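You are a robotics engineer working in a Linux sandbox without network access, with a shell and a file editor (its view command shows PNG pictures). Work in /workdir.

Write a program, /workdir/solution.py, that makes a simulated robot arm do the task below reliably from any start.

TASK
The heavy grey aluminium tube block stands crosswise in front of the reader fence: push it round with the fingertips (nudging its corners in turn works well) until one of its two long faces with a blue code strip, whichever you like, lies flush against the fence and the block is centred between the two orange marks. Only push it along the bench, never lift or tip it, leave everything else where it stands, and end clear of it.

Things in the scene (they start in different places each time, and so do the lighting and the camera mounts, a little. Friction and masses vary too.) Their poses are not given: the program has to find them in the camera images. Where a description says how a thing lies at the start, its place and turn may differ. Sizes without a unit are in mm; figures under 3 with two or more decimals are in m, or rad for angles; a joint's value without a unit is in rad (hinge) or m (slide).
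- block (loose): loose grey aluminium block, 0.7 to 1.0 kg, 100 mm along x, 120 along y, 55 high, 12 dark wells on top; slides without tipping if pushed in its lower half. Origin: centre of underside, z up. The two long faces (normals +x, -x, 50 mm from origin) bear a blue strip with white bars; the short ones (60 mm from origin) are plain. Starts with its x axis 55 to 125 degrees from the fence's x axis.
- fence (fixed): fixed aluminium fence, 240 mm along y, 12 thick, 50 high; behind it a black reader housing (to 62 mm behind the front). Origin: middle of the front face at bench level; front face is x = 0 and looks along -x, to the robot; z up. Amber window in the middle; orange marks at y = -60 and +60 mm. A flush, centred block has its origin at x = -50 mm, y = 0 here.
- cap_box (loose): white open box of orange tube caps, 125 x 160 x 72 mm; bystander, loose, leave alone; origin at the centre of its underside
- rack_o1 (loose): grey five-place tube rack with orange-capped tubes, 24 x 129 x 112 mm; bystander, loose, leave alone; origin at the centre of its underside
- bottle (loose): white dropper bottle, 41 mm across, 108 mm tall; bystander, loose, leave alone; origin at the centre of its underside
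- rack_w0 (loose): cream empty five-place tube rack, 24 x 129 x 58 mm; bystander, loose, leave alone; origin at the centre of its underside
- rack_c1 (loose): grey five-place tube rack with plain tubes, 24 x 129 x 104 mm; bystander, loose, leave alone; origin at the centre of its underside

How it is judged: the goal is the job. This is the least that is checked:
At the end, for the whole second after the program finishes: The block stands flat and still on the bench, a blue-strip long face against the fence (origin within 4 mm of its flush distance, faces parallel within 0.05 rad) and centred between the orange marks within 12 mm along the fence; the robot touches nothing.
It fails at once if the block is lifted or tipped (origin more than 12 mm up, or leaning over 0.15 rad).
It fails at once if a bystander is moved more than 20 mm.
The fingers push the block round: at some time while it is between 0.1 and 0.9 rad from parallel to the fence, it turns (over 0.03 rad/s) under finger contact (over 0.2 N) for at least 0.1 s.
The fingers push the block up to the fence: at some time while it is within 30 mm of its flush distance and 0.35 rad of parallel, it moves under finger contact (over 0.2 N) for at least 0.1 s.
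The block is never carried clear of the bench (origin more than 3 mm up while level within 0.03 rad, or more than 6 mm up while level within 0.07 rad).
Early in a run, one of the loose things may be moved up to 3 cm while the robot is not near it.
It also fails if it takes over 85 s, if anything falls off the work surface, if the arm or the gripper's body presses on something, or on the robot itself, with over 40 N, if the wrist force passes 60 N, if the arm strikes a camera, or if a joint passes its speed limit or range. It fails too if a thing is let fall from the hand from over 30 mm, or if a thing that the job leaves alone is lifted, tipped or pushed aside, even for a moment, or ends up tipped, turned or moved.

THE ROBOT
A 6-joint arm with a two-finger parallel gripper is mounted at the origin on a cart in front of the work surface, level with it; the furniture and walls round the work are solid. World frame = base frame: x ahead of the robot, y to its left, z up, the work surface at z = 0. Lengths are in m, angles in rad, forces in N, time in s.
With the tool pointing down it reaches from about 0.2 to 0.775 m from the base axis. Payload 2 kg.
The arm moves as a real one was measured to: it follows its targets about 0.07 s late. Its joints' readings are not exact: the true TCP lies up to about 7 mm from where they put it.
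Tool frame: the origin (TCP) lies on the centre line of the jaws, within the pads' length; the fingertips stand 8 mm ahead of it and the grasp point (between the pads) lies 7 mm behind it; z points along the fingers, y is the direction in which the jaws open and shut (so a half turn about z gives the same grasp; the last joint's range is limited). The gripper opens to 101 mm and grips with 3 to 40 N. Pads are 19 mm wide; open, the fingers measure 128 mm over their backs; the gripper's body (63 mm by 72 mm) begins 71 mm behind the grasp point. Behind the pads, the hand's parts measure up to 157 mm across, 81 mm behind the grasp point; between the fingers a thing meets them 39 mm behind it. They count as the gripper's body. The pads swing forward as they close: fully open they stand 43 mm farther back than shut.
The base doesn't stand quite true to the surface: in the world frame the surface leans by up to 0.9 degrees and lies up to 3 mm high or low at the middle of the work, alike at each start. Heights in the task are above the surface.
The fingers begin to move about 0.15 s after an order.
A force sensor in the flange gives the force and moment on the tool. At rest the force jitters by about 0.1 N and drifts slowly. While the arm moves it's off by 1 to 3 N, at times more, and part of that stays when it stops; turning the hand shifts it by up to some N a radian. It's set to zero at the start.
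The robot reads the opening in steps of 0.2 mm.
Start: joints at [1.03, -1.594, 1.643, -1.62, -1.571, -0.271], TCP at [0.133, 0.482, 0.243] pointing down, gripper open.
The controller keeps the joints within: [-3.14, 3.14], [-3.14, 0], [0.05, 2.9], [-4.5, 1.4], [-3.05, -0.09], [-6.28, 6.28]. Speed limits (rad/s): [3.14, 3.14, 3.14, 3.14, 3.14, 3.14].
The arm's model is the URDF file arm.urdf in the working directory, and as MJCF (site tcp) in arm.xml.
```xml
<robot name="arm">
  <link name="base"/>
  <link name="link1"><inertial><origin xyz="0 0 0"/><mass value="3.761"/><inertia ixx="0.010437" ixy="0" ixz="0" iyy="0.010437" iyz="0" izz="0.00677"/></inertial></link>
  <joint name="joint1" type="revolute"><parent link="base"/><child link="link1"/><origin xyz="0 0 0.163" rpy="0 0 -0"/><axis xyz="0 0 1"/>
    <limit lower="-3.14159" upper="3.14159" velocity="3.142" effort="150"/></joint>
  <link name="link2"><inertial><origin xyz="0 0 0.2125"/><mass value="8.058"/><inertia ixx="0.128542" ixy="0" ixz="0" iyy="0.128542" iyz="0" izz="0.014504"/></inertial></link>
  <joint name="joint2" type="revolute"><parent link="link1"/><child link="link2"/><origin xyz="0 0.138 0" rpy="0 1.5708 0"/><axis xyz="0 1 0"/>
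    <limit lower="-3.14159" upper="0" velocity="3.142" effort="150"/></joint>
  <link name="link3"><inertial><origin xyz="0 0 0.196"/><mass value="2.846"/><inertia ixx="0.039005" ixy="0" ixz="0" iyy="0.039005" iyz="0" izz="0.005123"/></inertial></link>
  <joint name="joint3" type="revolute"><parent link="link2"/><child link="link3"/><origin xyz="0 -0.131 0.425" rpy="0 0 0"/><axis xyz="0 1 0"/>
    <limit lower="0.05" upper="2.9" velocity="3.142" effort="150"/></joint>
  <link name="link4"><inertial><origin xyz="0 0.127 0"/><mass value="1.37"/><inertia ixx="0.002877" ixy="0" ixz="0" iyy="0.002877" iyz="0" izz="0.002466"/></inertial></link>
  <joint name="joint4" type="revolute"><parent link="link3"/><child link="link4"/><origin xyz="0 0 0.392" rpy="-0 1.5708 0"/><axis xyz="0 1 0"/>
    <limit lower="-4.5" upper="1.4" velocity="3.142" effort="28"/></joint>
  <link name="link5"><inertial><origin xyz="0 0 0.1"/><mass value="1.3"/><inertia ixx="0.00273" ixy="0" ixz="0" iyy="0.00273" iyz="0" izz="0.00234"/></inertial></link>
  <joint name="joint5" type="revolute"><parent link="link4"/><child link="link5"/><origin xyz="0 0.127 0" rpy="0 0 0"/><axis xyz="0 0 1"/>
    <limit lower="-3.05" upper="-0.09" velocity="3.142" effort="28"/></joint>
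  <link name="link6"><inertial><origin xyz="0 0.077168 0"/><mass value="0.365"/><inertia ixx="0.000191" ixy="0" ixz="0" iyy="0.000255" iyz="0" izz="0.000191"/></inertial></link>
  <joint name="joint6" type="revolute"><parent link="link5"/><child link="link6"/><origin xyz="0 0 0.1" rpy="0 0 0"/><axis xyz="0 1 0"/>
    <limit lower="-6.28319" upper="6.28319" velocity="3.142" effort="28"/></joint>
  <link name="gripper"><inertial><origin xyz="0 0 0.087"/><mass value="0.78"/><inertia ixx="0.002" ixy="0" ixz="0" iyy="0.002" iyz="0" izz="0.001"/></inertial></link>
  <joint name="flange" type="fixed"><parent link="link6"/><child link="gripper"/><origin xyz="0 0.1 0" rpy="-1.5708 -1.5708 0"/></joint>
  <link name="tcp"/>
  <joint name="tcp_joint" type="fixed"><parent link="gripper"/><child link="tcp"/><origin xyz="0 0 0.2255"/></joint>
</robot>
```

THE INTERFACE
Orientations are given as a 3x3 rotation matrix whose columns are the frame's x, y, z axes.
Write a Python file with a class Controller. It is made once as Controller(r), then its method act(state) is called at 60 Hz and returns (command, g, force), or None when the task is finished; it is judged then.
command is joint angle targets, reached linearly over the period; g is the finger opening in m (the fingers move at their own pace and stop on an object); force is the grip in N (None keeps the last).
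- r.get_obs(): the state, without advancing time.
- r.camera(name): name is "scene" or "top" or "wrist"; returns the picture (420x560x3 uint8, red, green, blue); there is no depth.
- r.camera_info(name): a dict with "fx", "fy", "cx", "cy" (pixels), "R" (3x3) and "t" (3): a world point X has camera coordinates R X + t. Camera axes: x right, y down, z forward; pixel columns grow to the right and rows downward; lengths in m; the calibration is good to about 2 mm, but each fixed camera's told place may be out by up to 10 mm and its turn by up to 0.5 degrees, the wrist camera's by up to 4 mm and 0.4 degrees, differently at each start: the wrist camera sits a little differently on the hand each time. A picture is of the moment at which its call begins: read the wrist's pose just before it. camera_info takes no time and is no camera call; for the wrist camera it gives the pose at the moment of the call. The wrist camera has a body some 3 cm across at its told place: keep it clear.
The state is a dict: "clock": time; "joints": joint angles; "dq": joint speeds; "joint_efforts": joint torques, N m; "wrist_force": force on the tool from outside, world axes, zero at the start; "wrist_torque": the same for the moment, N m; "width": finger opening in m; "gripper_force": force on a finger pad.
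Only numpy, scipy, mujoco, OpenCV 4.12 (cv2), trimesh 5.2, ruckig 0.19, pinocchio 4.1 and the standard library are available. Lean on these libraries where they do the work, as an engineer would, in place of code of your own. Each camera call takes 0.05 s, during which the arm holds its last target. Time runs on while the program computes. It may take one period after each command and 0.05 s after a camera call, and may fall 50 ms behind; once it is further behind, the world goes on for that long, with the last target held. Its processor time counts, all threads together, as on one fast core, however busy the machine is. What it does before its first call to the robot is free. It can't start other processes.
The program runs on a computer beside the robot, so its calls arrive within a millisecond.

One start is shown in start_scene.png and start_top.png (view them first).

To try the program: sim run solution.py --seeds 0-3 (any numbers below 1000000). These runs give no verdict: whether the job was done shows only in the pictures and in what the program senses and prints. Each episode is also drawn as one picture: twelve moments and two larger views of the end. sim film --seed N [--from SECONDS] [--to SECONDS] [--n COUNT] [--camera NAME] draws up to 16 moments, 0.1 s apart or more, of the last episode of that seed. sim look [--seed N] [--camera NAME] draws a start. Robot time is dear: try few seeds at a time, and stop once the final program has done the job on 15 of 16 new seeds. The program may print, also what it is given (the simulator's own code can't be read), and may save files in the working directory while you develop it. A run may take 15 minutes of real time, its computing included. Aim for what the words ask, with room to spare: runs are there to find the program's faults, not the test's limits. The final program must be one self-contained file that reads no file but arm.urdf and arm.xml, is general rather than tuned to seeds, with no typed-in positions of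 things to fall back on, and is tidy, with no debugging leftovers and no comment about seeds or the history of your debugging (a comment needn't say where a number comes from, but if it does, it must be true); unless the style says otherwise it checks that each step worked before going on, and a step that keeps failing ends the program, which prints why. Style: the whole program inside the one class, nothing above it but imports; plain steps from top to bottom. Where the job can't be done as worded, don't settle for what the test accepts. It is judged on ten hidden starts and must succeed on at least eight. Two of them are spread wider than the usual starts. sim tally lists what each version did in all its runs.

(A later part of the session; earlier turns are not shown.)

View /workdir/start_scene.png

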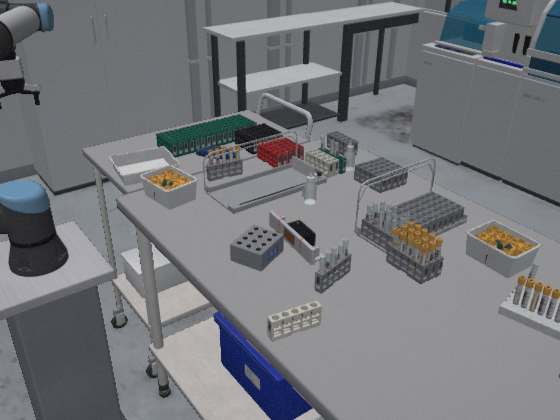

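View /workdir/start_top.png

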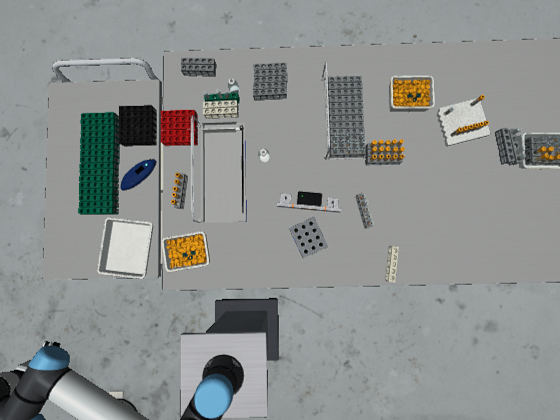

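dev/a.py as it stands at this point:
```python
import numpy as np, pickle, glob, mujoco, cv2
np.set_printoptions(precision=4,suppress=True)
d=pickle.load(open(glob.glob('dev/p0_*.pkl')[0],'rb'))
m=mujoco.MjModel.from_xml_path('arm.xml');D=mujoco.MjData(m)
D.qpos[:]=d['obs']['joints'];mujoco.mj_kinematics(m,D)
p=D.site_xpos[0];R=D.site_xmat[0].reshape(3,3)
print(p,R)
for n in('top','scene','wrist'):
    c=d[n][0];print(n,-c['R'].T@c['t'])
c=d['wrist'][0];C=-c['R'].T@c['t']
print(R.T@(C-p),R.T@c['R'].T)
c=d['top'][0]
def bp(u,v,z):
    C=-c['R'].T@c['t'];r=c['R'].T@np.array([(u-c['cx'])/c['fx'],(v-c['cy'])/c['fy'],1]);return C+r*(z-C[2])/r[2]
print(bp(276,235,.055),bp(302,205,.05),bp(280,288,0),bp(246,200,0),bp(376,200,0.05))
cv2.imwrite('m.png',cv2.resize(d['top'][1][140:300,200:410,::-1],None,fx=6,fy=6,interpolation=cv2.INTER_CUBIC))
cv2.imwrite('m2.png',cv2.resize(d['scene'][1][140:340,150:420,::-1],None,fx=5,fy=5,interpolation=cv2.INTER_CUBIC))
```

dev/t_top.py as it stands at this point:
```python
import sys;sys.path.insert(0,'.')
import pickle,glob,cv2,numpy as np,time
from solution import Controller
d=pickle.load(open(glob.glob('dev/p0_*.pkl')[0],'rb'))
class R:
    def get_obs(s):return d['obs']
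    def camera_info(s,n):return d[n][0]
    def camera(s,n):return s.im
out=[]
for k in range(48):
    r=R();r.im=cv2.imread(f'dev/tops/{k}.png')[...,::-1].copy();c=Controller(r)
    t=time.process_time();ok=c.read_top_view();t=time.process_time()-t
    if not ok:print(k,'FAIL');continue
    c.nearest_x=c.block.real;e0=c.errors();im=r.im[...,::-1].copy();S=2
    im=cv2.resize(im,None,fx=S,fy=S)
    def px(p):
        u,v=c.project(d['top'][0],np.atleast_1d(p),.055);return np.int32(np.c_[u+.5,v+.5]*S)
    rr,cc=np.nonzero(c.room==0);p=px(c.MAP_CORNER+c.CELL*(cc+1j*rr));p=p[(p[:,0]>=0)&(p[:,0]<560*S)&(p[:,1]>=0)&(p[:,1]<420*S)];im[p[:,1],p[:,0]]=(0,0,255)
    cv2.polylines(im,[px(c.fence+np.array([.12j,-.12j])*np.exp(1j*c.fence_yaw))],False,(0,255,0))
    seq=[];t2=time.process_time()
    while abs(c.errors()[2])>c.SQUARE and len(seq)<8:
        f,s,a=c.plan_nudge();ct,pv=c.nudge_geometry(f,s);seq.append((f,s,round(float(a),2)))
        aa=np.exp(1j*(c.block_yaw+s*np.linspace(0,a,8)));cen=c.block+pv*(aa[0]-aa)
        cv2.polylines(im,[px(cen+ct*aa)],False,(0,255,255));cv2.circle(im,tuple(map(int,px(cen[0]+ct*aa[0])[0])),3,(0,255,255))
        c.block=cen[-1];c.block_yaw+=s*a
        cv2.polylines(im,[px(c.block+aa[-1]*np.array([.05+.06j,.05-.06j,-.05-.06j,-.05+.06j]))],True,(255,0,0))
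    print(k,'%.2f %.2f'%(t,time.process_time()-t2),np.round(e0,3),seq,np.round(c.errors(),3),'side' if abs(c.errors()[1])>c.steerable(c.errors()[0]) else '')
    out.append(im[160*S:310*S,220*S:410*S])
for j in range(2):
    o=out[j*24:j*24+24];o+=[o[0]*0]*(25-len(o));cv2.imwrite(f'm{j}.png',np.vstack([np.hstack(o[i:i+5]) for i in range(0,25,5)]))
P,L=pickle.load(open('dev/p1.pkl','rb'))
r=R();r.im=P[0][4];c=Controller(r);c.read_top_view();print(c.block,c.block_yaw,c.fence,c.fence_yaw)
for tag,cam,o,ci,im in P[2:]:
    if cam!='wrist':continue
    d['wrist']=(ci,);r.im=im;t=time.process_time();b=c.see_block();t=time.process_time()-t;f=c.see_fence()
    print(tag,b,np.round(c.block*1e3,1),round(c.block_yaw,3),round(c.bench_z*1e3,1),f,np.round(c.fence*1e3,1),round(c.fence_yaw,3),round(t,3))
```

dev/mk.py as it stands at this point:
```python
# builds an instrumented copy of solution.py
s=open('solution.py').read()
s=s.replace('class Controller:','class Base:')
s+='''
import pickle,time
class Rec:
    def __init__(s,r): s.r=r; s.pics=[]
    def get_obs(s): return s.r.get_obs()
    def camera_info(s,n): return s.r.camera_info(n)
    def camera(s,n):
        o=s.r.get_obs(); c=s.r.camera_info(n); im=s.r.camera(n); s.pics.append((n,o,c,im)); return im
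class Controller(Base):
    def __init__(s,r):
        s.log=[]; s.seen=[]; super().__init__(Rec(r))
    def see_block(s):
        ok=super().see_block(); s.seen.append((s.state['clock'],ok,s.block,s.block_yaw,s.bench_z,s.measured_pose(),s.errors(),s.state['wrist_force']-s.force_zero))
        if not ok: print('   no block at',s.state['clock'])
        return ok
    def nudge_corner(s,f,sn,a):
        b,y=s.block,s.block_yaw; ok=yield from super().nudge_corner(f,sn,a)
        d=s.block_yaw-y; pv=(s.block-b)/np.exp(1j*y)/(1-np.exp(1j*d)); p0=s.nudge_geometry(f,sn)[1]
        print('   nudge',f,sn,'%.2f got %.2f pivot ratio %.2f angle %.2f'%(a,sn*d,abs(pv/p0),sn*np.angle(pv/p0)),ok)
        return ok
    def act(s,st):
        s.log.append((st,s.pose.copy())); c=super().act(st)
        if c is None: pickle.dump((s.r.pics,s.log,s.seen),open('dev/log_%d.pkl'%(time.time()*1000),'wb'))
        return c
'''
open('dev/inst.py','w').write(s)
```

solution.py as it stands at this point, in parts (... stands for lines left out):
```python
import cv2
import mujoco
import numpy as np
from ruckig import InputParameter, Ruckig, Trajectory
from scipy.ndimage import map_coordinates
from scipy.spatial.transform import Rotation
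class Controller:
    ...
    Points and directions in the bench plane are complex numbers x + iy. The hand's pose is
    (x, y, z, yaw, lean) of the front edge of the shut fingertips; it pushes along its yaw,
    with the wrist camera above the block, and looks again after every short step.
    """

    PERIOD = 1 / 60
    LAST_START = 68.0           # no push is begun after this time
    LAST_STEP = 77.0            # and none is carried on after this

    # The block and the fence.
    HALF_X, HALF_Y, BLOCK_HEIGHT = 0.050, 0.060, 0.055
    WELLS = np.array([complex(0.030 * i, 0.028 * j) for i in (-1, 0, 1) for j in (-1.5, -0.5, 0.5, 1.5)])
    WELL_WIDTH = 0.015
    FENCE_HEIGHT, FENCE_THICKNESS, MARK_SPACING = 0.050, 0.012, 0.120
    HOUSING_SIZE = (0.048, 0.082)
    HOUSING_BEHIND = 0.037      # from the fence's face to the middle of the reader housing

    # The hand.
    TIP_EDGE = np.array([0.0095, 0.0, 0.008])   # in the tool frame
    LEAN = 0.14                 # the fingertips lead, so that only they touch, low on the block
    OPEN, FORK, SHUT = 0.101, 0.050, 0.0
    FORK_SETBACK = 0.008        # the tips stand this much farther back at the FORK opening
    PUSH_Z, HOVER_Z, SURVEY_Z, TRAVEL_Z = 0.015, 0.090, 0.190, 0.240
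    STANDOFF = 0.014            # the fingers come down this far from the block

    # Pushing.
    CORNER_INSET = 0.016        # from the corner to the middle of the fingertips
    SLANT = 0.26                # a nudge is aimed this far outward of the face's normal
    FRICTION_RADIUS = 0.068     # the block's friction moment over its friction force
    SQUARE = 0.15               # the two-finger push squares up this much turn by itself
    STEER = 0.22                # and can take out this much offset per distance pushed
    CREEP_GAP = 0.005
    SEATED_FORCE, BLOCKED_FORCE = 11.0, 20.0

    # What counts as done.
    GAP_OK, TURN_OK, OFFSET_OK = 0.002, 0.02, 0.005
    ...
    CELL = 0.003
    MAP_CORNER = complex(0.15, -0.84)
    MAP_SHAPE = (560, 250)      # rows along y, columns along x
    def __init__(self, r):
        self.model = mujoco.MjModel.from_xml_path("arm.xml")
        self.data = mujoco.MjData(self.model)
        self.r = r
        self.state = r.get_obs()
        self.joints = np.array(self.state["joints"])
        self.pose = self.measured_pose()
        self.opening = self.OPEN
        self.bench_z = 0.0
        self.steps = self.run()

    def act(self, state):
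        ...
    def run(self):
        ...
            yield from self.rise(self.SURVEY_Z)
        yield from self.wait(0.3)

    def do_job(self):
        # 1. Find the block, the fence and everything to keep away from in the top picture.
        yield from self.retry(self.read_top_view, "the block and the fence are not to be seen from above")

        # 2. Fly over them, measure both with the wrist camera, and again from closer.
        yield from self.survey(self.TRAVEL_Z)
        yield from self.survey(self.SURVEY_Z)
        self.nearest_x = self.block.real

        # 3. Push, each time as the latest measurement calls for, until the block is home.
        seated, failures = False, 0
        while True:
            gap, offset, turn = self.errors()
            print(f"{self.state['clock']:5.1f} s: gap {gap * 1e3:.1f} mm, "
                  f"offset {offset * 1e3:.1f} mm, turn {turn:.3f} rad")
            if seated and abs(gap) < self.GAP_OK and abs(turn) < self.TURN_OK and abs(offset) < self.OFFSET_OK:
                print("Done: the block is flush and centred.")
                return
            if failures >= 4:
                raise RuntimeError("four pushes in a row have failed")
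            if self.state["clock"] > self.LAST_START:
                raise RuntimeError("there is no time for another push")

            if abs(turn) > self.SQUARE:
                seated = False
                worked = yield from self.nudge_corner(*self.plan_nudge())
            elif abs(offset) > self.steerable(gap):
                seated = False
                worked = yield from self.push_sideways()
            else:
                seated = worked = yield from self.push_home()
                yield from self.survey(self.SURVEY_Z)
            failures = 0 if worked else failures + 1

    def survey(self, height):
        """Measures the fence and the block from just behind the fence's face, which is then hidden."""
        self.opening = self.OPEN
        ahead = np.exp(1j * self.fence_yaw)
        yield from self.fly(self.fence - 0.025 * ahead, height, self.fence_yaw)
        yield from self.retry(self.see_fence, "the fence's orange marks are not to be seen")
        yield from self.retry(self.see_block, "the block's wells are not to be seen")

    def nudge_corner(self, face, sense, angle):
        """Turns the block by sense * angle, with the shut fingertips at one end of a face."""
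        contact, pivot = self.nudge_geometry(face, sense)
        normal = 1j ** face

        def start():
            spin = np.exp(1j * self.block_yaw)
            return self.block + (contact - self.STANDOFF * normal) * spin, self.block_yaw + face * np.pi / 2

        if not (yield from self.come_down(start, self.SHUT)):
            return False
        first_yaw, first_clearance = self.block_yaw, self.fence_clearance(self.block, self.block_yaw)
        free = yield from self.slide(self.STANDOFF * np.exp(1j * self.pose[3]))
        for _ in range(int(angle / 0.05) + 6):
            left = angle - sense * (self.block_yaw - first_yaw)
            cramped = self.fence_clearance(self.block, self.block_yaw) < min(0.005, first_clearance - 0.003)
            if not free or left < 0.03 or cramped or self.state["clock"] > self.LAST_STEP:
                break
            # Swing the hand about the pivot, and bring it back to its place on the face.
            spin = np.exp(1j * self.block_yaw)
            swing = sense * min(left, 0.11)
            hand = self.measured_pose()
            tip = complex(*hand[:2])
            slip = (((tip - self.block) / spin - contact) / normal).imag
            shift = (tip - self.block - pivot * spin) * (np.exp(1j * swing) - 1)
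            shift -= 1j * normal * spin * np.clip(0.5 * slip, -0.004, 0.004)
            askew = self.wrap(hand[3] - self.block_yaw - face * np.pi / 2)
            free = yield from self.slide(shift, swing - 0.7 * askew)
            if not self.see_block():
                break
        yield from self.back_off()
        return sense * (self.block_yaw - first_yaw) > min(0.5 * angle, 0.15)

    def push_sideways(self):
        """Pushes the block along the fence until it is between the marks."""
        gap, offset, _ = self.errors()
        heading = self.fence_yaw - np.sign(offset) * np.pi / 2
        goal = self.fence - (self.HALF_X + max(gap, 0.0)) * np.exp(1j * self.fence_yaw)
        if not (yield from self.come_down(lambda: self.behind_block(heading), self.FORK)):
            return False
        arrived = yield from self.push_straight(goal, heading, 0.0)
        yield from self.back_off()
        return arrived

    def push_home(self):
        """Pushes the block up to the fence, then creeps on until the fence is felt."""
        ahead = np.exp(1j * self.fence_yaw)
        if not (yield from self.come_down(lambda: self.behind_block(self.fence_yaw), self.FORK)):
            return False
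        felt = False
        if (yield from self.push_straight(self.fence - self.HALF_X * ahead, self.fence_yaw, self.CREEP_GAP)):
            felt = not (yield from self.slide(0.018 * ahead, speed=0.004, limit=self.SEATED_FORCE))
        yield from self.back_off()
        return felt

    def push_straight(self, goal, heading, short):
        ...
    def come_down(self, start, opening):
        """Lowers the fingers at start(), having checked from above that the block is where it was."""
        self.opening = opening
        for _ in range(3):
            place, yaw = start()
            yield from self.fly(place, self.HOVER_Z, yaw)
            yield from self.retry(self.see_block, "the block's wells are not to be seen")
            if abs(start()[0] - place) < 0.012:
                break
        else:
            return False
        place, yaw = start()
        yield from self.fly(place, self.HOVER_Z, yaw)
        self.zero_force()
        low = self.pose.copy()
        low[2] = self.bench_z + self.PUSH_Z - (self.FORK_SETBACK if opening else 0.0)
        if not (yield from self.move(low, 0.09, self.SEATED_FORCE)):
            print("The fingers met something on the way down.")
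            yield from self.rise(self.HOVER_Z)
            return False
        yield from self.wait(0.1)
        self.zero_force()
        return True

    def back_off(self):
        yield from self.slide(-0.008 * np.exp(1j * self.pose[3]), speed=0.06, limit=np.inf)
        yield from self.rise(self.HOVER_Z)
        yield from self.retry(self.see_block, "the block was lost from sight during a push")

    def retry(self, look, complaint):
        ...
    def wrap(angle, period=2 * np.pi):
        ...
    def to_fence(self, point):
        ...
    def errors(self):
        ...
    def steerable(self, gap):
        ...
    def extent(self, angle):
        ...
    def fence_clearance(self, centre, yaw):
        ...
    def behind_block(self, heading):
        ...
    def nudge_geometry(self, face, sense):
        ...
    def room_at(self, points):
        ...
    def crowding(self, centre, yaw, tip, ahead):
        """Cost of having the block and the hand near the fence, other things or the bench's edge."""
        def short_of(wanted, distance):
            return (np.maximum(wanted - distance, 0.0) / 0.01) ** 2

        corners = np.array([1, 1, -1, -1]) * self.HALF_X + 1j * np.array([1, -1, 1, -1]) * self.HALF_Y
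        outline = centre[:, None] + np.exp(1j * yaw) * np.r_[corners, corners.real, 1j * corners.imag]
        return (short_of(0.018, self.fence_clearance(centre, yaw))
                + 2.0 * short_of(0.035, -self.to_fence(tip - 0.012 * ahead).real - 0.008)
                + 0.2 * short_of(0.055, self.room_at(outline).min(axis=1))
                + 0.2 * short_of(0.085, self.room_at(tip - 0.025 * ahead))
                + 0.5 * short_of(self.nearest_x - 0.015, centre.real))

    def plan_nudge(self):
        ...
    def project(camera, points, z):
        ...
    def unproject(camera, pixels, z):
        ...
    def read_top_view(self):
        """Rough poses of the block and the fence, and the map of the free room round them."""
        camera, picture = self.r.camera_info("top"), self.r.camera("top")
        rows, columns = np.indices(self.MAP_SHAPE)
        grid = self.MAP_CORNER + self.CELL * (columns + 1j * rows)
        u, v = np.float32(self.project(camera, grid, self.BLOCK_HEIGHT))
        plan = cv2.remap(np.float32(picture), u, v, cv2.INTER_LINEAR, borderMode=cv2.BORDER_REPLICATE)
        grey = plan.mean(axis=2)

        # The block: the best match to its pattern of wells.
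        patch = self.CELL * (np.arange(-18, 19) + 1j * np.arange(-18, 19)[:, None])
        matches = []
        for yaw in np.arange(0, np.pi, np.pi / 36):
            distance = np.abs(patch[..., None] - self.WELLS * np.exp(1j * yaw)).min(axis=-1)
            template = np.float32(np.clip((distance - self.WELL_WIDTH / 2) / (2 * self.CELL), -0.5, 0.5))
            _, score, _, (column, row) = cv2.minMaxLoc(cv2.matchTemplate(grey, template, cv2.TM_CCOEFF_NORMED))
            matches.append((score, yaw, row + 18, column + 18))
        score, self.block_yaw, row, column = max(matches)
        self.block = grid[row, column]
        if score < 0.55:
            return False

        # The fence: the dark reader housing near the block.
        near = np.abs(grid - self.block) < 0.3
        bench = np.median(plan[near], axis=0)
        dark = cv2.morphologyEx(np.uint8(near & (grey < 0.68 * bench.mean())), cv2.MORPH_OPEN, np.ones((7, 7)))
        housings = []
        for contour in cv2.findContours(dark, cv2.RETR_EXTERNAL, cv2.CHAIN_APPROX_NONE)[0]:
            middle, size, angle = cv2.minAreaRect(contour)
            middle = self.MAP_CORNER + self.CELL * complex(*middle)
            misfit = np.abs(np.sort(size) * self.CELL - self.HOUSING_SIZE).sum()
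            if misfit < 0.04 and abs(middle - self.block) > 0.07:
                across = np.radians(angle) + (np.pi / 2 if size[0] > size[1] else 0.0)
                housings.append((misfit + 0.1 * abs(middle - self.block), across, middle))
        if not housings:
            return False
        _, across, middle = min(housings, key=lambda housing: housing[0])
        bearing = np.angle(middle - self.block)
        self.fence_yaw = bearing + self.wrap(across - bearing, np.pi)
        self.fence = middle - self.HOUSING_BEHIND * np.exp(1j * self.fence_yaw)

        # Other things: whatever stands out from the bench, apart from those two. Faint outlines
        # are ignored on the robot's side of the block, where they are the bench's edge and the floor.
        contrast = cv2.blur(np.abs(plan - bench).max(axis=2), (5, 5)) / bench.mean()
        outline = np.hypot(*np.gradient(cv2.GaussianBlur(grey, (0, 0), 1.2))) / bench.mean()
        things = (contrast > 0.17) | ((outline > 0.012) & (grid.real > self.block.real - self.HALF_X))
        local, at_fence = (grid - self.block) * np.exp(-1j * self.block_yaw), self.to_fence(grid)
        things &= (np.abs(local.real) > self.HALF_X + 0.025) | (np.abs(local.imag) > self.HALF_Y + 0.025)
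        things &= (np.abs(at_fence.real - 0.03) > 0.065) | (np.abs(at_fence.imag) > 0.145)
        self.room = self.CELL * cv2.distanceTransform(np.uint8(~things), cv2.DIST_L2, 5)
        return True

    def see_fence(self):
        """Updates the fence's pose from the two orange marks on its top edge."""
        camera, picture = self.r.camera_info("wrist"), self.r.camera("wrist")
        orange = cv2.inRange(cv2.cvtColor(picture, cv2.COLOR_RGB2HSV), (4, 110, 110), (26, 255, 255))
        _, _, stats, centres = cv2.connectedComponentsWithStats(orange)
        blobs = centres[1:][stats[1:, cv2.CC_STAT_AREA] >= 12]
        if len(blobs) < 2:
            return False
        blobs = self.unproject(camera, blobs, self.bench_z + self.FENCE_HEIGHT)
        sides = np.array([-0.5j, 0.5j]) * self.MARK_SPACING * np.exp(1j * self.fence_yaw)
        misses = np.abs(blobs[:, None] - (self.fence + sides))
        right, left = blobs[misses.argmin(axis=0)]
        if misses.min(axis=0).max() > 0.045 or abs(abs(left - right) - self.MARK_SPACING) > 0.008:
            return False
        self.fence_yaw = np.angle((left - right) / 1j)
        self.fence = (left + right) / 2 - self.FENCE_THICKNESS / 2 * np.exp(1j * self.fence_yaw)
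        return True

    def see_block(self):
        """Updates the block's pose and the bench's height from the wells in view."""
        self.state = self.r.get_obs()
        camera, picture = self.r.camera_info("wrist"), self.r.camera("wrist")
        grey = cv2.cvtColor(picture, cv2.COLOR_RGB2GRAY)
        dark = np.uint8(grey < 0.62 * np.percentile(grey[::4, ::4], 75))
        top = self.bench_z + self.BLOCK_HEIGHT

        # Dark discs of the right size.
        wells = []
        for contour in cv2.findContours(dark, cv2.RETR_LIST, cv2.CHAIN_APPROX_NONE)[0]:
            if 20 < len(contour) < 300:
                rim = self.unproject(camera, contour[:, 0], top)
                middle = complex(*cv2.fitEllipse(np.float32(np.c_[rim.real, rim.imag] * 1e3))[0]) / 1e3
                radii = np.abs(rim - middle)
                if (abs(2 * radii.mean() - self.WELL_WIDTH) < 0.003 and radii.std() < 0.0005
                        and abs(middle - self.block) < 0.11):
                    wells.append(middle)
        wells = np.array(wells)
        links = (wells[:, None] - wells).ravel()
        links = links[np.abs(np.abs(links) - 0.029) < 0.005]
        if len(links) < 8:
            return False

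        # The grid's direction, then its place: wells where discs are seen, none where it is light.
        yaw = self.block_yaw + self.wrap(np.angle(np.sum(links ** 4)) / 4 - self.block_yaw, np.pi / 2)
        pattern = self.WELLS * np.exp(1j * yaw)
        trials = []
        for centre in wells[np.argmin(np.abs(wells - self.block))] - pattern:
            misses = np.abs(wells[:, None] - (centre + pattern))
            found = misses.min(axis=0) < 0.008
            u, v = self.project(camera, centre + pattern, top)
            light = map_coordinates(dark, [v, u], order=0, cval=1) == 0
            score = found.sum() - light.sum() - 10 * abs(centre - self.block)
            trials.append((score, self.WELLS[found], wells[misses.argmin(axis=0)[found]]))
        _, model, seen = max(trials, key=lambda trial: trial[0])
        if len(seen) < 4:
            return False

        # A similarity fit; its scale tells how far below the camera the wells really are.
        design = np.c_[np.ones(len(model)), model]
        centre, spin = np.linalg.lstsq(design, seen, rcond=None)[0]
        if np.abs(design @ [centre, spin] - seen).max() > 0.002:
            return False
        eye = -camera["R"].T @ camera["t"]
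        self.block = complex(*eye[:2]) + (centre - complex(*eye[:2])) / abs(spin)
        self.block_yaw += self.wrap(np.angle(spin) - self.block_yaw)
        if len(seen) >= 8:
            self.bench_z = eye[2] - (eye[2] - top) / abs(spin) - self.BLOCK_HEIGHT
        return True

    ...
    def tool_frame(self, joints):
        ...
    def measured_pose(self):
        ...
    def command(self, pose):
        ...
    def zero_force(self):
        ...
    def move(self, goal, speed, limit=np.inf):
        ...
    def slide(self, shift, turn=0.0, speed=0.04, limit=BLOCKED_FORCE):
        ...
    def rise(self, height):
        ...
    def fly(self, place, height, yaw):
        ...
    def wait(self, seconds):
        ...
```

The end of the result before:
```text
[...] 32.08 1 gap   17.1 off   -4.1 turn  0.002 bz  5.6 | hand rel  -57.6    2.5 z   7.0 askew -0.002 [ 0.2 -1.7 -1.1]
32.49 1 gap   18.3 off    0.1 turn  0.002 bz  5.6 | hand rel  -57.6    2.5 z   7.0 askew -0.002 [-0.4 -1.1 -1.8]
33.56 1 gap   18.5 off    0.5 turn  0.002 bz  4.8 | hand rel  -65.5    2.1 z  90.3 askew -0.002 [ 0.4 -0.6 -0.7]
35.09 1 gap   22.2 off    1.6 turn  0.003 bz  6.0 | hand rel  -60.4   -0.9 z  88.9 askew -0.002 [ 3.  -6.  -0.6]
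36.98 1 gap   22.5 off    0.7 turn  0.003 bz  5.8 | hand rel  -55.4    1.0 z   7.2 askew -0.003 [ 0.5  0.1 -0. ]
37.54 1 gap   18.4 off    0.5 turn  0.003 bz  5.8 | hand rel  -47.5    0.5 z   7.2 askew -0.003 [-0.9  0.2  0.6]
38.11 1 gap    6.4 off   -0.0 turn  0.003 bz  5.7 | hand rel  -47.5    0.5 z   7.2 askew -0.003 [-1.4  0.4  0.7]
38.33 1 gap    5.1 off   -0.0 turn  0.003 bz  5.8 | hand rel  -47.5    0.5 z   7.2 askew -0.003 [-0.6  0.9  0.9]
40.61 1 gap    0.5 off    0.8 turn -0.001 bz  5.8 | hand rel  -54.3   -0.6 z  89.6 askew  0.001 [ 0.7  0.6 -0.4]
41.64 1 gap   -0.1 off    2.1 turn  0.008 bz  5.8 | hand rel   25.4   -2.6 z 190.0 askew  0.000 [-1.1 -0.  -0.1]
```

```bash
cd /workdir; python3 - <<'E'
s=open('solution.py').read()
def rep(a,b):
    global s
    assert s.count(a)==1,(s.count(a),a)
    s=s.replace(a,b)
rep("LAST_STEP = 77.0 ","LAST_STEP = 74.0 ")
rep('''    OPEN, FORK, SHUT = 0.101, 0.050, 0.0
    FORK_SETBACK = 0.008        # the tips stand this much farther back at the FORK opening
''','''    EYE_AHEAD = 0.048           # of the leaning hand's fingertips
    OPEN, WIDE, NARROW, SHUT = 0.101, 0.050, 0.024, 0.0
    SETBACK = {WIDE: 0.008, NARROW: 0.002, SHUT: 0.0}   # the tips draw back as they open
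''')
rep("FRICTION_RADIUS = 0.068 ","FRICTION_RADIUS = 0.051 ")
rep("SQUARE = 0.15  ","SQUARE = 0.18  ")
rep('''        self.bench_z = 0.0
''','''        self.bench_z = 0.0
        self.eye_error = 0j
''')
rep('''        # 2. Fly over them, measure both with the wrist camera, and again from closer.
        yield from self.survey(self.TRAVEL_Z)
        yield from self.survey(self.SURVEY_Z)
        self.nearest_x''','''        # 2. Fly over them, learn how the wrist camera sits on the hand, and measure both with it.
        yield from self.look_at_fence(self.TRAVEL_Z)
        yield from self.calibrate_camera()
        yield from self.survey()
        self.nearest_x''')
rep("                yield from self.survey(self.SURVEY_Z)\n","                yield from self.survey()\n")
a=s.index("    def survey(self");b=s.index("    def nudge_corner")
s=s[:a]+'''    def look_at_fence(self, height, turn=0.0):
        """Measures the fence from just behind its face, where only the top of each mark shows."""
        self.opening = self.OPEN
        eye = self.fence + 0.025 * np.exp(1j * self.fence_yaw)
        yaw = self.fence_yaw + turn
        yield from self.fly(eye - self.EYE_AHEAD * np.exp(1j * yaw), height, yaw)
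        yield from self.retry(self.see_fence, "the fence's orange marks are not to be seen")

    def calibrate_camera(self):
        """The fence is fixed: if it seems to shift as the hand turns, that is the camera's error."""
        places, headings = [], []
        for turn in (-np.pi / 2, 0.0):
            yield from self.look_at_fence(self.SURVEY_Z, turn)
            places.append(self.fence)
            headings.append(np.exp(1j * self.pose[3]))
        self.eye_error = (places[1] - places[0]) / (headings[1] - headings[0])
        if abs(self.eye_error) > 0.015:
            raise RuntimeError("two views of the fence disagree")

    def survey(self):
        """Measures the fence and the block from one pose."""
        yield from self.look_at_fence(self.SURVEY_Z)
        yield from self.retry(self.see_block, "the block's wells are not to be seen")

'''+s[b:]
rep("self.behind_block(heading), self.FORK)","self.behind_block(heading), self.NARROW)")
rep("self.behind_block(self.fence_yaw), self.FORK)","self.behind_block(self.fence_yaw), self.WIDE)")
rep('''            felt = not (yield from self.slide(0.018 * ahead''','''            self.zero_force()
            felt = not (yield from self.slide(0.022 * ahead''')
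a=s.index("        self.opening = opening\n");b=s.index("        place, yaw = start()\n        yield from self.fly(place, self.HOVER_Z, yaw)\n        self.zero_force()")
s=s[:a]+'''        self.opening = opening
        place, yaw = start()
        yield from self.fly(place, self.HOVER_Z, yaw)
        if not self.see_block() or abs(start()[0] - place) > 0.010:
            print("The block is not where it was.")
            yield from self.survey()
            return False
'''+s[b:]
rep("(self.FORK_SETBACK if opening else 0.0)","self.SETBACK[opening]")
rep('''        yield from self.retry(self.see_block, "the block was lost from sight during a push")
''','''        if not self.see_block():
            yield from self.survey()
''')
rep('''    def see_fence(self):''','''    def wrist_view(self):
        """The wrist camera's corrected calibration, and its picture."""
        self.state = self.r.get_obs()
        camera, picture = dict(self.r.camera_info("wrist")), self.r.camera("wrist")
        error = self.eye_error * np.exp(1j * self.pose[3])
        camera["t"] = camera["t"] + camera["R"] @ [error.real, error.imag, 0.0]
        return camera, picture

    def see_fence(self):''')
rep('''        self.state = self.r.get_obs()
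        camera, picture = self.r.camera_info("wrist"), self.r.camera("wrist")
''','''        camera, picture = self.wrist_view()
''')
rep('''        camera, picture = self.r.camera_info("wrist"), self.r.camera("wrist")
''','''        camera, picture = self.wrist_view()
''')
rep("short_of(0.018, self.fence_clearance","short_of(0.022, self.fence_clearance")
open('solution.py','w').write(s)
E
for s in $(seq 48 199); do f=$(sim look --seed $s --camera top | sed 's/picture: //'); mv $f dev/tops/$s.png; done
cat > dev/t2.py <<'E'
import sys;sys.path.insert(0,'.')
import pickle,glob,cv2,numpy as np,time
src=open('solution.py').read().replace("        if score < 0.","        self.score=score;self.grey=grey;self.grid=grid\n        if score < 0.").replace("        bearing = np","        self.bench=bench.mean();self.middle=middle;self.nh=[round(float(h[0]),3) for h in housings]\n        bearing = np")
exec(src)
d=pickle.load(open(glob.glob('dev/p0_*.pkl')[0],'rb'))
class R:
    def get_obs(s):return d['obs']
    def camera_info(s,n):return d[n][0]
    def camera(s,n):return s.im
T=[]
for k in range(200):
    r=R();r.im=cv2.imread(f'dev/tops/{k}.png')[...,::-1].copy();c=Controller(r)
    if not c.read_top_view():print(k,'FAIL',c.score);continue
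    c.nearest_x=c.block.real;e=c.errors();n=0;h=np.median(c.grey[np.abs(c.grid-c.middle)<.018])/c.bench
    row=[k,c.score,h,len(c.nh),min(c.nh),*e,c.block.real,c.block.imag,c.fence_yaw,c.room_at(np.array([c.block]))[0]];mt=mf=mr=1
    while abs(c.errors()[2])>c.SQUARE and n<8:
        f,s,a=c.plan_nudge();ct,pv=c.nudge_geometry(f,s);n+=1
        yy=c.block_yaw+s*np.linspace(0,a,8);aa=np.exp(1j*yy);cen=c.block+pv*(aa[0]-aa);tip=np.r_[cen+ct*aa,cen[0]+(ct-.014*1j**f)*aa[0]]
        mt=min(mt,-c.to_fence(tip).real.max());mf=min(mf,c.fence_clearance(cen,yy).min());mr=min(mr,c.room_at(tip).min())
        c.block=cen[-1];c.block_yaw+=s*a
    T.append(row+[n,abs(c.errors()[1])>c.steerable(c.errors()[0]),mt,mf,mr])
T=np.array(T)
for i,n in enumerate('k score housing nh misfit gap off turn bx by fyaw room n side tipfence blockfence tiproom'.split()):
    print('%10s min %.3f (%d) mean %.3f max %.3f (%d)'%(n,T[:,i].min(),T[T[:,i].argmin(),0],T[:,i].mean(),T[:,i].max(),T[T[:,i].argmax(),0]))
E
python3 dev/t2.py
```

```text
         k min 0.000 (0) mean 99.500 max 199.000 (199)
     score min 0.779 (165) mean 0.883 max 0.956 (58)
   housing min 0.120 (154) mean 0.268 max 0.494 (15)
        nh min 1.000 (0) mean 1.255 max 2.000 (1)
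    misfit min 0.017 (186) mean 0.023 max 0.029 (35)
       gap min 0.048 (6) mean 0.067 max 0.090 (115)
       off min -0.054 (35) mean 0.003 max 0.072 (194)
      turn min -1.571 (124) mean 0.042 max 1.561 (193)
        bx min 0.381 (184) mean 0.493 max 0.612 (145)
        by min -0.399 (35) mean -0.259 max -0.135 (131)
      fyaw min -0.464 (0) mean -0.194 max 0.000 (127)
      room min 0.080 (31) mean 0.152 max 0.229 (142)
         n min 1.000 (0) mean 2.045 max 4.000 (27)
      side min 0.000 (0) mean 0.085 max 1.000 (12)
  tipfence min 0.032 (65) mean 0.068 max 0.151 (125)
blockfence min 0.016 (23) mean 0.033 max 0.060 (28)
   tiproom min 0.043 (145) mean 0.103 max 0.171 (185)
```

```bash
cd /workdir; sed -e 's/self.nh=\[round(float(h\[0\]),3) for h in housings\]/self.nh=[round(float(h[0]),3) for h in housings];print(self.nh,np.round([h[2]-self.block for h in housings],2)) if len(housings)>1 else 0/' -e 's/^exec(src)/src=src.replace("            if misfit <","            if misfit<.03:SZ.append(np.sort(size)*3)\\n            if misfit <");SZ=[];exec(src)/' -e 's/while abs/while 0 and abs/' dev/t2.py > dev/t3.py; echo 'print(np.percentile(SZ,[5,50,95],axis=0))' >> dev/t3.py; python3 dev/t3.py | grep -v min | awk 'NR%3==0 || NR>50'
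```

```text
[0.057, 0.022] [-0.22+0.17j  0.14+0.01j]
[0.06, 0.025] [-0.23+0.16j  0.15-0.07j]
[0.057, 0.024] [-0.28+0.05j  0.14-0.07j]
[0.042, 0.023] [-0.24+0.15j  0.15+0.02j]
[0.03, 0.023] [-0.26+0.12j  0.15-0.05j]
[0.054, 0.022] [-0.25+0.13j  0.13-0.04j]
[0.033, 0.023] [-0.25+0.13j  0.15-0.j  ]
[0.047, 0.025] [-0.22+0.17j  0.17-0.01j]
[0.066, 0.024] [-0.19+0.2j   0.15-0.02j]
[0.051, 0.023] [-0.23+0.17j  0.17+0.05j]
[0.048, 0.022] [-0.26+0.12j  0.13-0.04j]
[0.041, 0.022] [-0.24+0.14j  0.14-0.j  ]
[0.045, 0.023] [-0.27+0.09j  0.14-0.09j]
[0.056, 0.023] [-0.19+0.21j  0.15+0.01j]
[0.052, 0.022] [-0.28+0.05j  0.12-0.08j]
[0.042, 0.019] [-0.24+0.16j  0.14-0.01j]
[0.045, 0.021] [-0.27+0.07j  0.15-0.07j]
[[45.         75.        ]
 [48.06023312 88.95632744]
 [57.         91.57984486]]
```

```bash
cd /workdir; python3 - <<'E'
s=open('solution.py').read()
def rep(a,b):
    global s
    assert s.count(a)==1,(s.count(a),a)
    s=s.replace(a,b)
rep("(0.048, 0.082)","(0.048, 0.089)")
rep('''        near = np.abs(grid - self.block) < 0.3
        bench = np.median(plan[near], axis=0)
        dark = cv2.morphologyEx(np.uint8(near & (grey < 0.68 * bench.mean())), cv2.MORPH_OPEN, np.ones((7, 7)))
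''','''        bench = np.median(plan[np.abs(grid - self.block) < 0.3], axis=0)
        dark = cv2.morphologyEx(np.uint8(grey < 0.68 * bench.mean()), cv2.MORPH_OPEN, np.ones((7, 7)))
''')
rep("misfit < 0.04 and abs(middle - self.block) > 0.07","misfit < 0.035 and 0.07 < abs(middle - self.block) < 0.3")
open('solution.py','w').write(s)
E
python3 dev/t2.py | head -7; sed -i "s/    def act(s,st):/    def calibrate_camera(s):\n        yield from super().calibrate_camera(); print('   eye',np.round(s.eye_error*1e3,1))\n    def act(s,st):/" dev/mk.py; python3 dev/mk.py; rm dev/log_*; sim run dev/inst.py --seeds 184,31,35,15,145
```

```text
         k min 0.000 (0) mean 99.500 max 199.000 (199)
     score min 0.779 (165) mean 0.883 max 0.956 (58)
   housing min 0.120 (154) mean 0.268 max 0.494 (15)
        nh min 1.000 (0) mean 1.000 max 1.000 (0)
    misfit min 0.014 (6) mean 0.018 max 0.024 (194)
       gap min 0.048 (6) mean 0.067 max 0.090 (115)
       off min -0.054 (35) mean 0.003 max 0.072 (194)
seed 184: ran (35.23 s, 0.08 s of it while the program computed)
  peaks (forces smoothed over 0.04 s; joint_speed as a share of its limit): {'wrist_N': 13.55, 'joint_speed': 0.66}
  printed:
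       eye (0.7-1.1j)
      6.7 s: gap 57.5 mm, offset -26.0 mm, turn 1.439 rad
       nudge 2 -1 0.26 got 0.26 pivot ratio 1.13 angle -0.02 True
     12.9 s: gap 57.3 mm, offset -40.0 mm, turn 1.176 rad
       nudge 0 -1 1.18 got 1.18 pivot ratio 0.92 angle -0.10 True
     26.0 s: gap 29.2 mm, offset -1.0 mm, turn -0.006 rad
     33.5 s: gap -0.0 mm, offset 0.4 mm, turn 0.000 rad
    Done: the block is flush and centred.
seed 31: ran (35.17 s)
  peaks (forces smoothed over 0.04 s; joint_speed as a share of its limit): {'wrist_N': 13.71, 'joint_speed': 0.65}
  printed:
       eye (1.8-5.5j)
      6.5 s: gap 71.6 mm, offset 13.4 mm, turn -1.368 rad
       nudge 2 1 0.96 got 0.96 pivot ratio 1.06 angle 0.00 True
     17.2 s: gap 52.7 mm, offset -28.7 mm, turn -0.409 rad
       nudge 3 1 0.41 got 0.41 pivot ratio 1.00 angle 0.11 True
     24.3 s: gap 45.0 mm, offset -8.2 mm, turn 0.001 rad
     33.5 s: gap -0.0 mm, offset 1.1 mm, turn -0.001 rad
    Done: the block is flush and centred.
seed 35: ran (36.0 s)
  peaks (forces smoothed over 0.04 s; joint_speed as a share of its limit): {'wrist_N': 12.59, 'joint_speed': 0.64}
  printed:
       eye (-2.8-0.9j)
      6.7 s: gap 86.1 mm, offset -50.0 mm, turn -1.080 rad
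       nudge 0 1 0.67 got 0.68 pivot ratio 0.96 angle 0.06 True
     15.7 s: gap 103.9 mm, offset -25.8 mm, turn -0.402 rad
       nudge 3 1 0.40 got 0.41 pivot ratio 0.96 angle -0.01 True
     22.8 s: gap 94.3 mm, offset -7.2 mm, turn 0.004 rad
     34.4 s: gap 0.4 mm, offset 1.8 mm, turn -0.000 rad
    Done: the block is flush and centred.
seed 15: ran (34.98 s)
  peaks (forces smoothed over 0.04 s; joint_speed as a share of its limit): {'wrist_N': 14.4, 'joint_speed': 0.67}
  printed:
       eye (-0.6+2.7j)
      6.5 s: gap 66.6 mm, offset -34.5 mm, turn 1.381 rad
       nudge 2 -1 0.14 got 0.12 pivot ratio 1.53 angle 0.10 True
     11.7 s: gap 67.3 mm, offset -42.8 mm, turn 1.265 rad
       nudge 0 -1 1.27 got 1.27 pivot ratio 0.99 angle 0.00 True
     25.4 s: gap 32.8 mm, offset -0.2 mm, turn -0.003 rad
     33.3 s: gap -0.1 mm, offset 2.0 mm, turn 0.000 rad
    Done: the block is flush and centred.
seed 145: ran (38.62 s)
  peaks (forces smoothed over 0.04 s; joint_speed as a share of its limit): {'wrist_N': 13.17, 'joint_speed': 0.62}
  printed:
       eye (-2.4-1.5j)
      6.6 s: gap 54.2 mm, offset 18.4 mm, turn -1.246 rad
       nudge 1 1 0.14 got 0.11 pivot ratio 1.38 angle 0.29 True
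     12.4 s: gap 61.9 mm, offset 15.0 mm, turn -1.134 rad
       nudge 2 1 0.88 got 0.89 pivot ratio 0.97 angle 0.01 True
     22.5 s: gap 38.6 mm, offset -16.5 mm, turn -0.245 rad
       nudge 3 1 0.24 got 0.23 pivot ratio 1.00 angle 0.13 True
     28.3 s: gap 35.4 mm, offset -4.7 mm, turn -0.016 rad
     37.0 s: gap -0.1 mm, offset 1.5 mm, turn 0.004 rad
    Done: the block is flush and centred.
seed 15 drawn, picture: /workdir/pics/film_9_15.png
seed 31 drawn, picture: /workdir/pics/film_9_31.png
seed 35 drawn, picture: /workdir/pics/film_9_35.png
seed 145 drawn, picture: /workdir/pics/film_9_145.png
seed 184 drawn, picture: /workdir/pics/film_9_184.png
5 run
```

View /workdir/pics/film_9_184.png

```bash
cd /workdir; cat > dev/w.py <<'E'
import pickle,glob,numpy as np,cv2
ims=[]
for f in sorted(glob.glob('dev/log_*')):
    P,L,S=pickle.load(open(f,'rb'));lo=[];hi=[];sv=[]
    for n,o,c,im in P[4:]:
        g=cv2.cvtColor(im,cv2.COLOR_RGB2GRAY);ref=np.percentile(g[::4,::4],75)
        s=min(S,key=lambda s:abs(s[0]-o['clock']))
        if abs(s[0]-o['clock'])>.01:continue
        from importlib import import_module
        import sys;sys.path.insert(0,'.');C=import_module('solution').Controller
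        w=s[2]+C.WELLS*np.exp(1j*s[3]);u,v=C.project(c,w,s[4]+.055);k=(u>20)&(u<540)&(v>20)&(v<200)
        if k.any():lo.append(g[v[k].astype(int),u[k].astype(int)].max()/ref)
        u,v=C.project(c,(w[1]+w[6])/2+np.zeros(1),s[4]+.055)
        if 0<v[0]<200 and 0<u[0]<559:hi.append(g[int(v[0]),int(u[0])]/ref)
    h=cv2.cvtColor(P[3][3],cv2.COLOR_RGB2HSV);m=cv2.inRange(h,(4,110,110),(26,255,255))>0
    print('well/ref max %.2f top/ref min %.2f'%(max(lo),min(hi)),'marks hsv',np.median(h[m],axis=0),m.sum(),'bz',np.round([min(s[4] for s in S)*1e3,max(s[4] for s in S)*1e3],1))
    ims+=[P[1][3],P[2][3],P[3][3],P[len(P)//2][3]]
cv2.imwrite('m.png',cv2.resize(np.vstack([np.hstack(ims[i:i+4]) for i in range(0,len(ims),4)])[...,::-1],None,fx=.7,fy=.7,interpolation=cv2.INTER_AREA))
E
python3 dev/w.py
cp dev/inst.py dev/inj.py; cat >> dev/inj.py <<'E'
    def push_home(s):
        if not hasattr(s,'once'):
            s.once=1; s.fence+=0.015j*np.exp(1j*s.fence_yaw)
        return (yield from super().push_home())
E
sim run dev/inj.py --seeds 5
```

View /workdir/m.png

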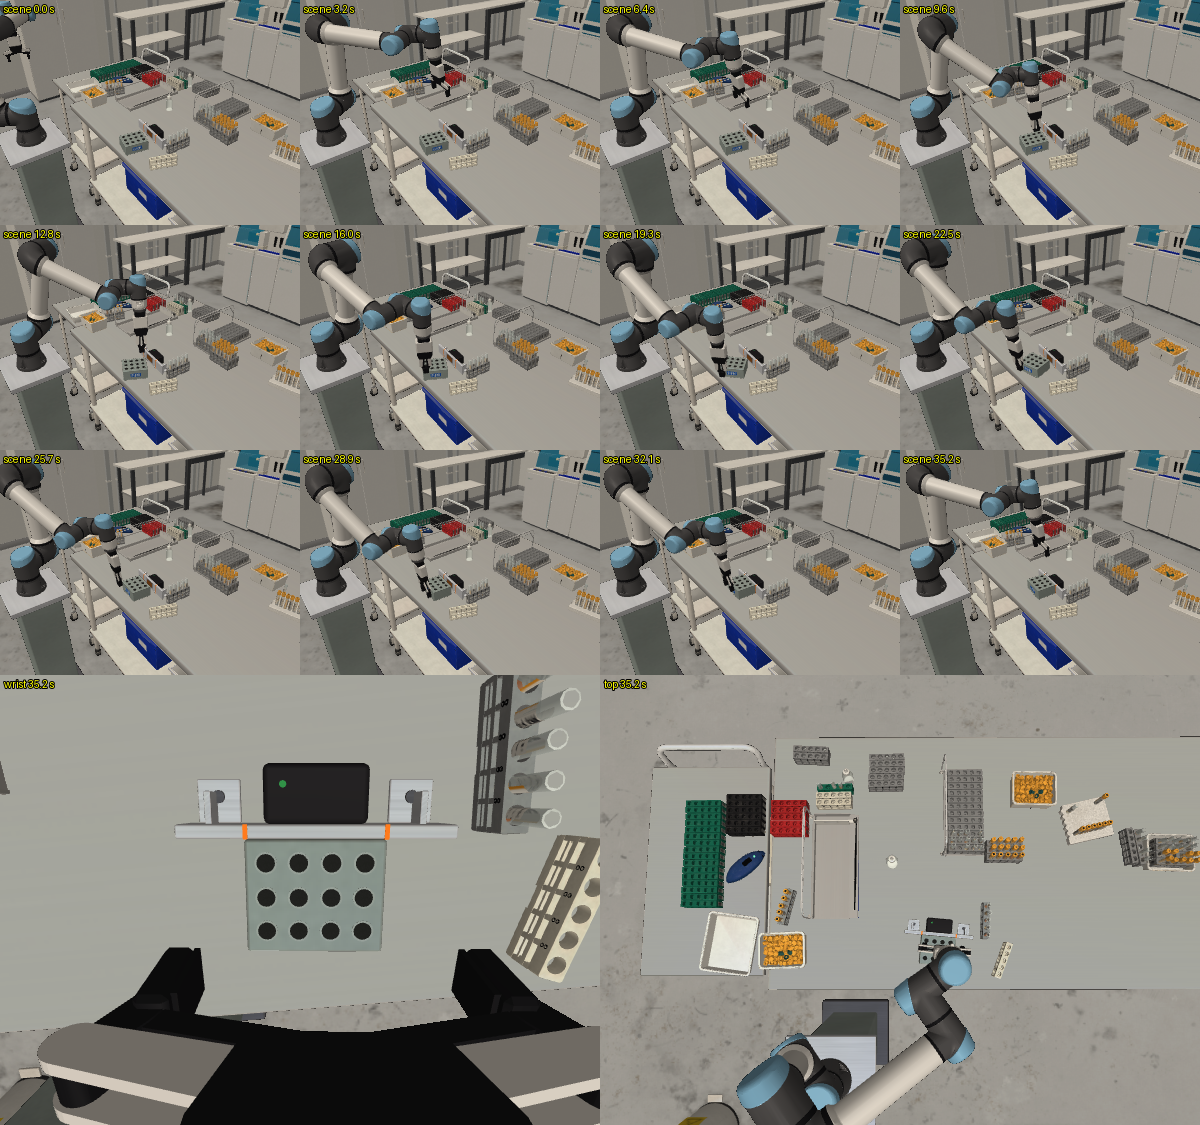

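```text
well/ref max 0.22 top/ref min 0.87 marks hsv [ 16. 219. 227.] 271 bz [5.3 6.5]
well/ref max 0.21 top/ref min 0.85 marks hsv [ 20. 246. 191.] 701 bz [4.5 5.4]
well/ref max 0.20 top/ref min 0.81 marks hsv [ 14. 236. 225.] 152 bz [1.8 3. ]
well/ref max 0.31 top/ref min 0.73 marks hsv [ 18. 200. 234.] 142 bz [5.8 7.8]
well/ref max 0.22 top/ref min 0.85 marks hsv [ 20. 255. 215.] 150 bz [6.4 7.7]
seed 5: ran (46.55 s)
  peaks (forces smoothed over 0.04 s; joint_speed as a share of its limit): {'wrist_N': 12.99, 'joint_speed': 0.66}
  printed:
       eye (2.9-2.6j)
      6.6 s: gap 88.1 mm, offset -11.6 mm, turn 1.025 rad
       nudge 2 -1 0.26 got 0.26 pivot ratio 1.15 angle -0.07 True
     13.1 s: gap 92.9 mm, offset -24.9 mm, turn 0.763 rad
       nudge 0 -1 0.76 got 0.77 pivot ratio 0.93 angle 0.01 True
     23.4 s: gap 66.5 mm, offset -5.6 mm, turn -0.005 rad
     32.6 s: gap 0.2 mm, offset 16.4 mm, turn -0.002 rad
     37.9 s: gap 0.4 mm, offset 0.2 mm, turn -0.003 rad
     44.9 s: gap 0.3 mm, offset 1.4 mm, turn 0.009 rad
    Done: the block is flush and centred.
seed 5 drawn, picture: /workdir/pics/film_10_5.png
1 run
```

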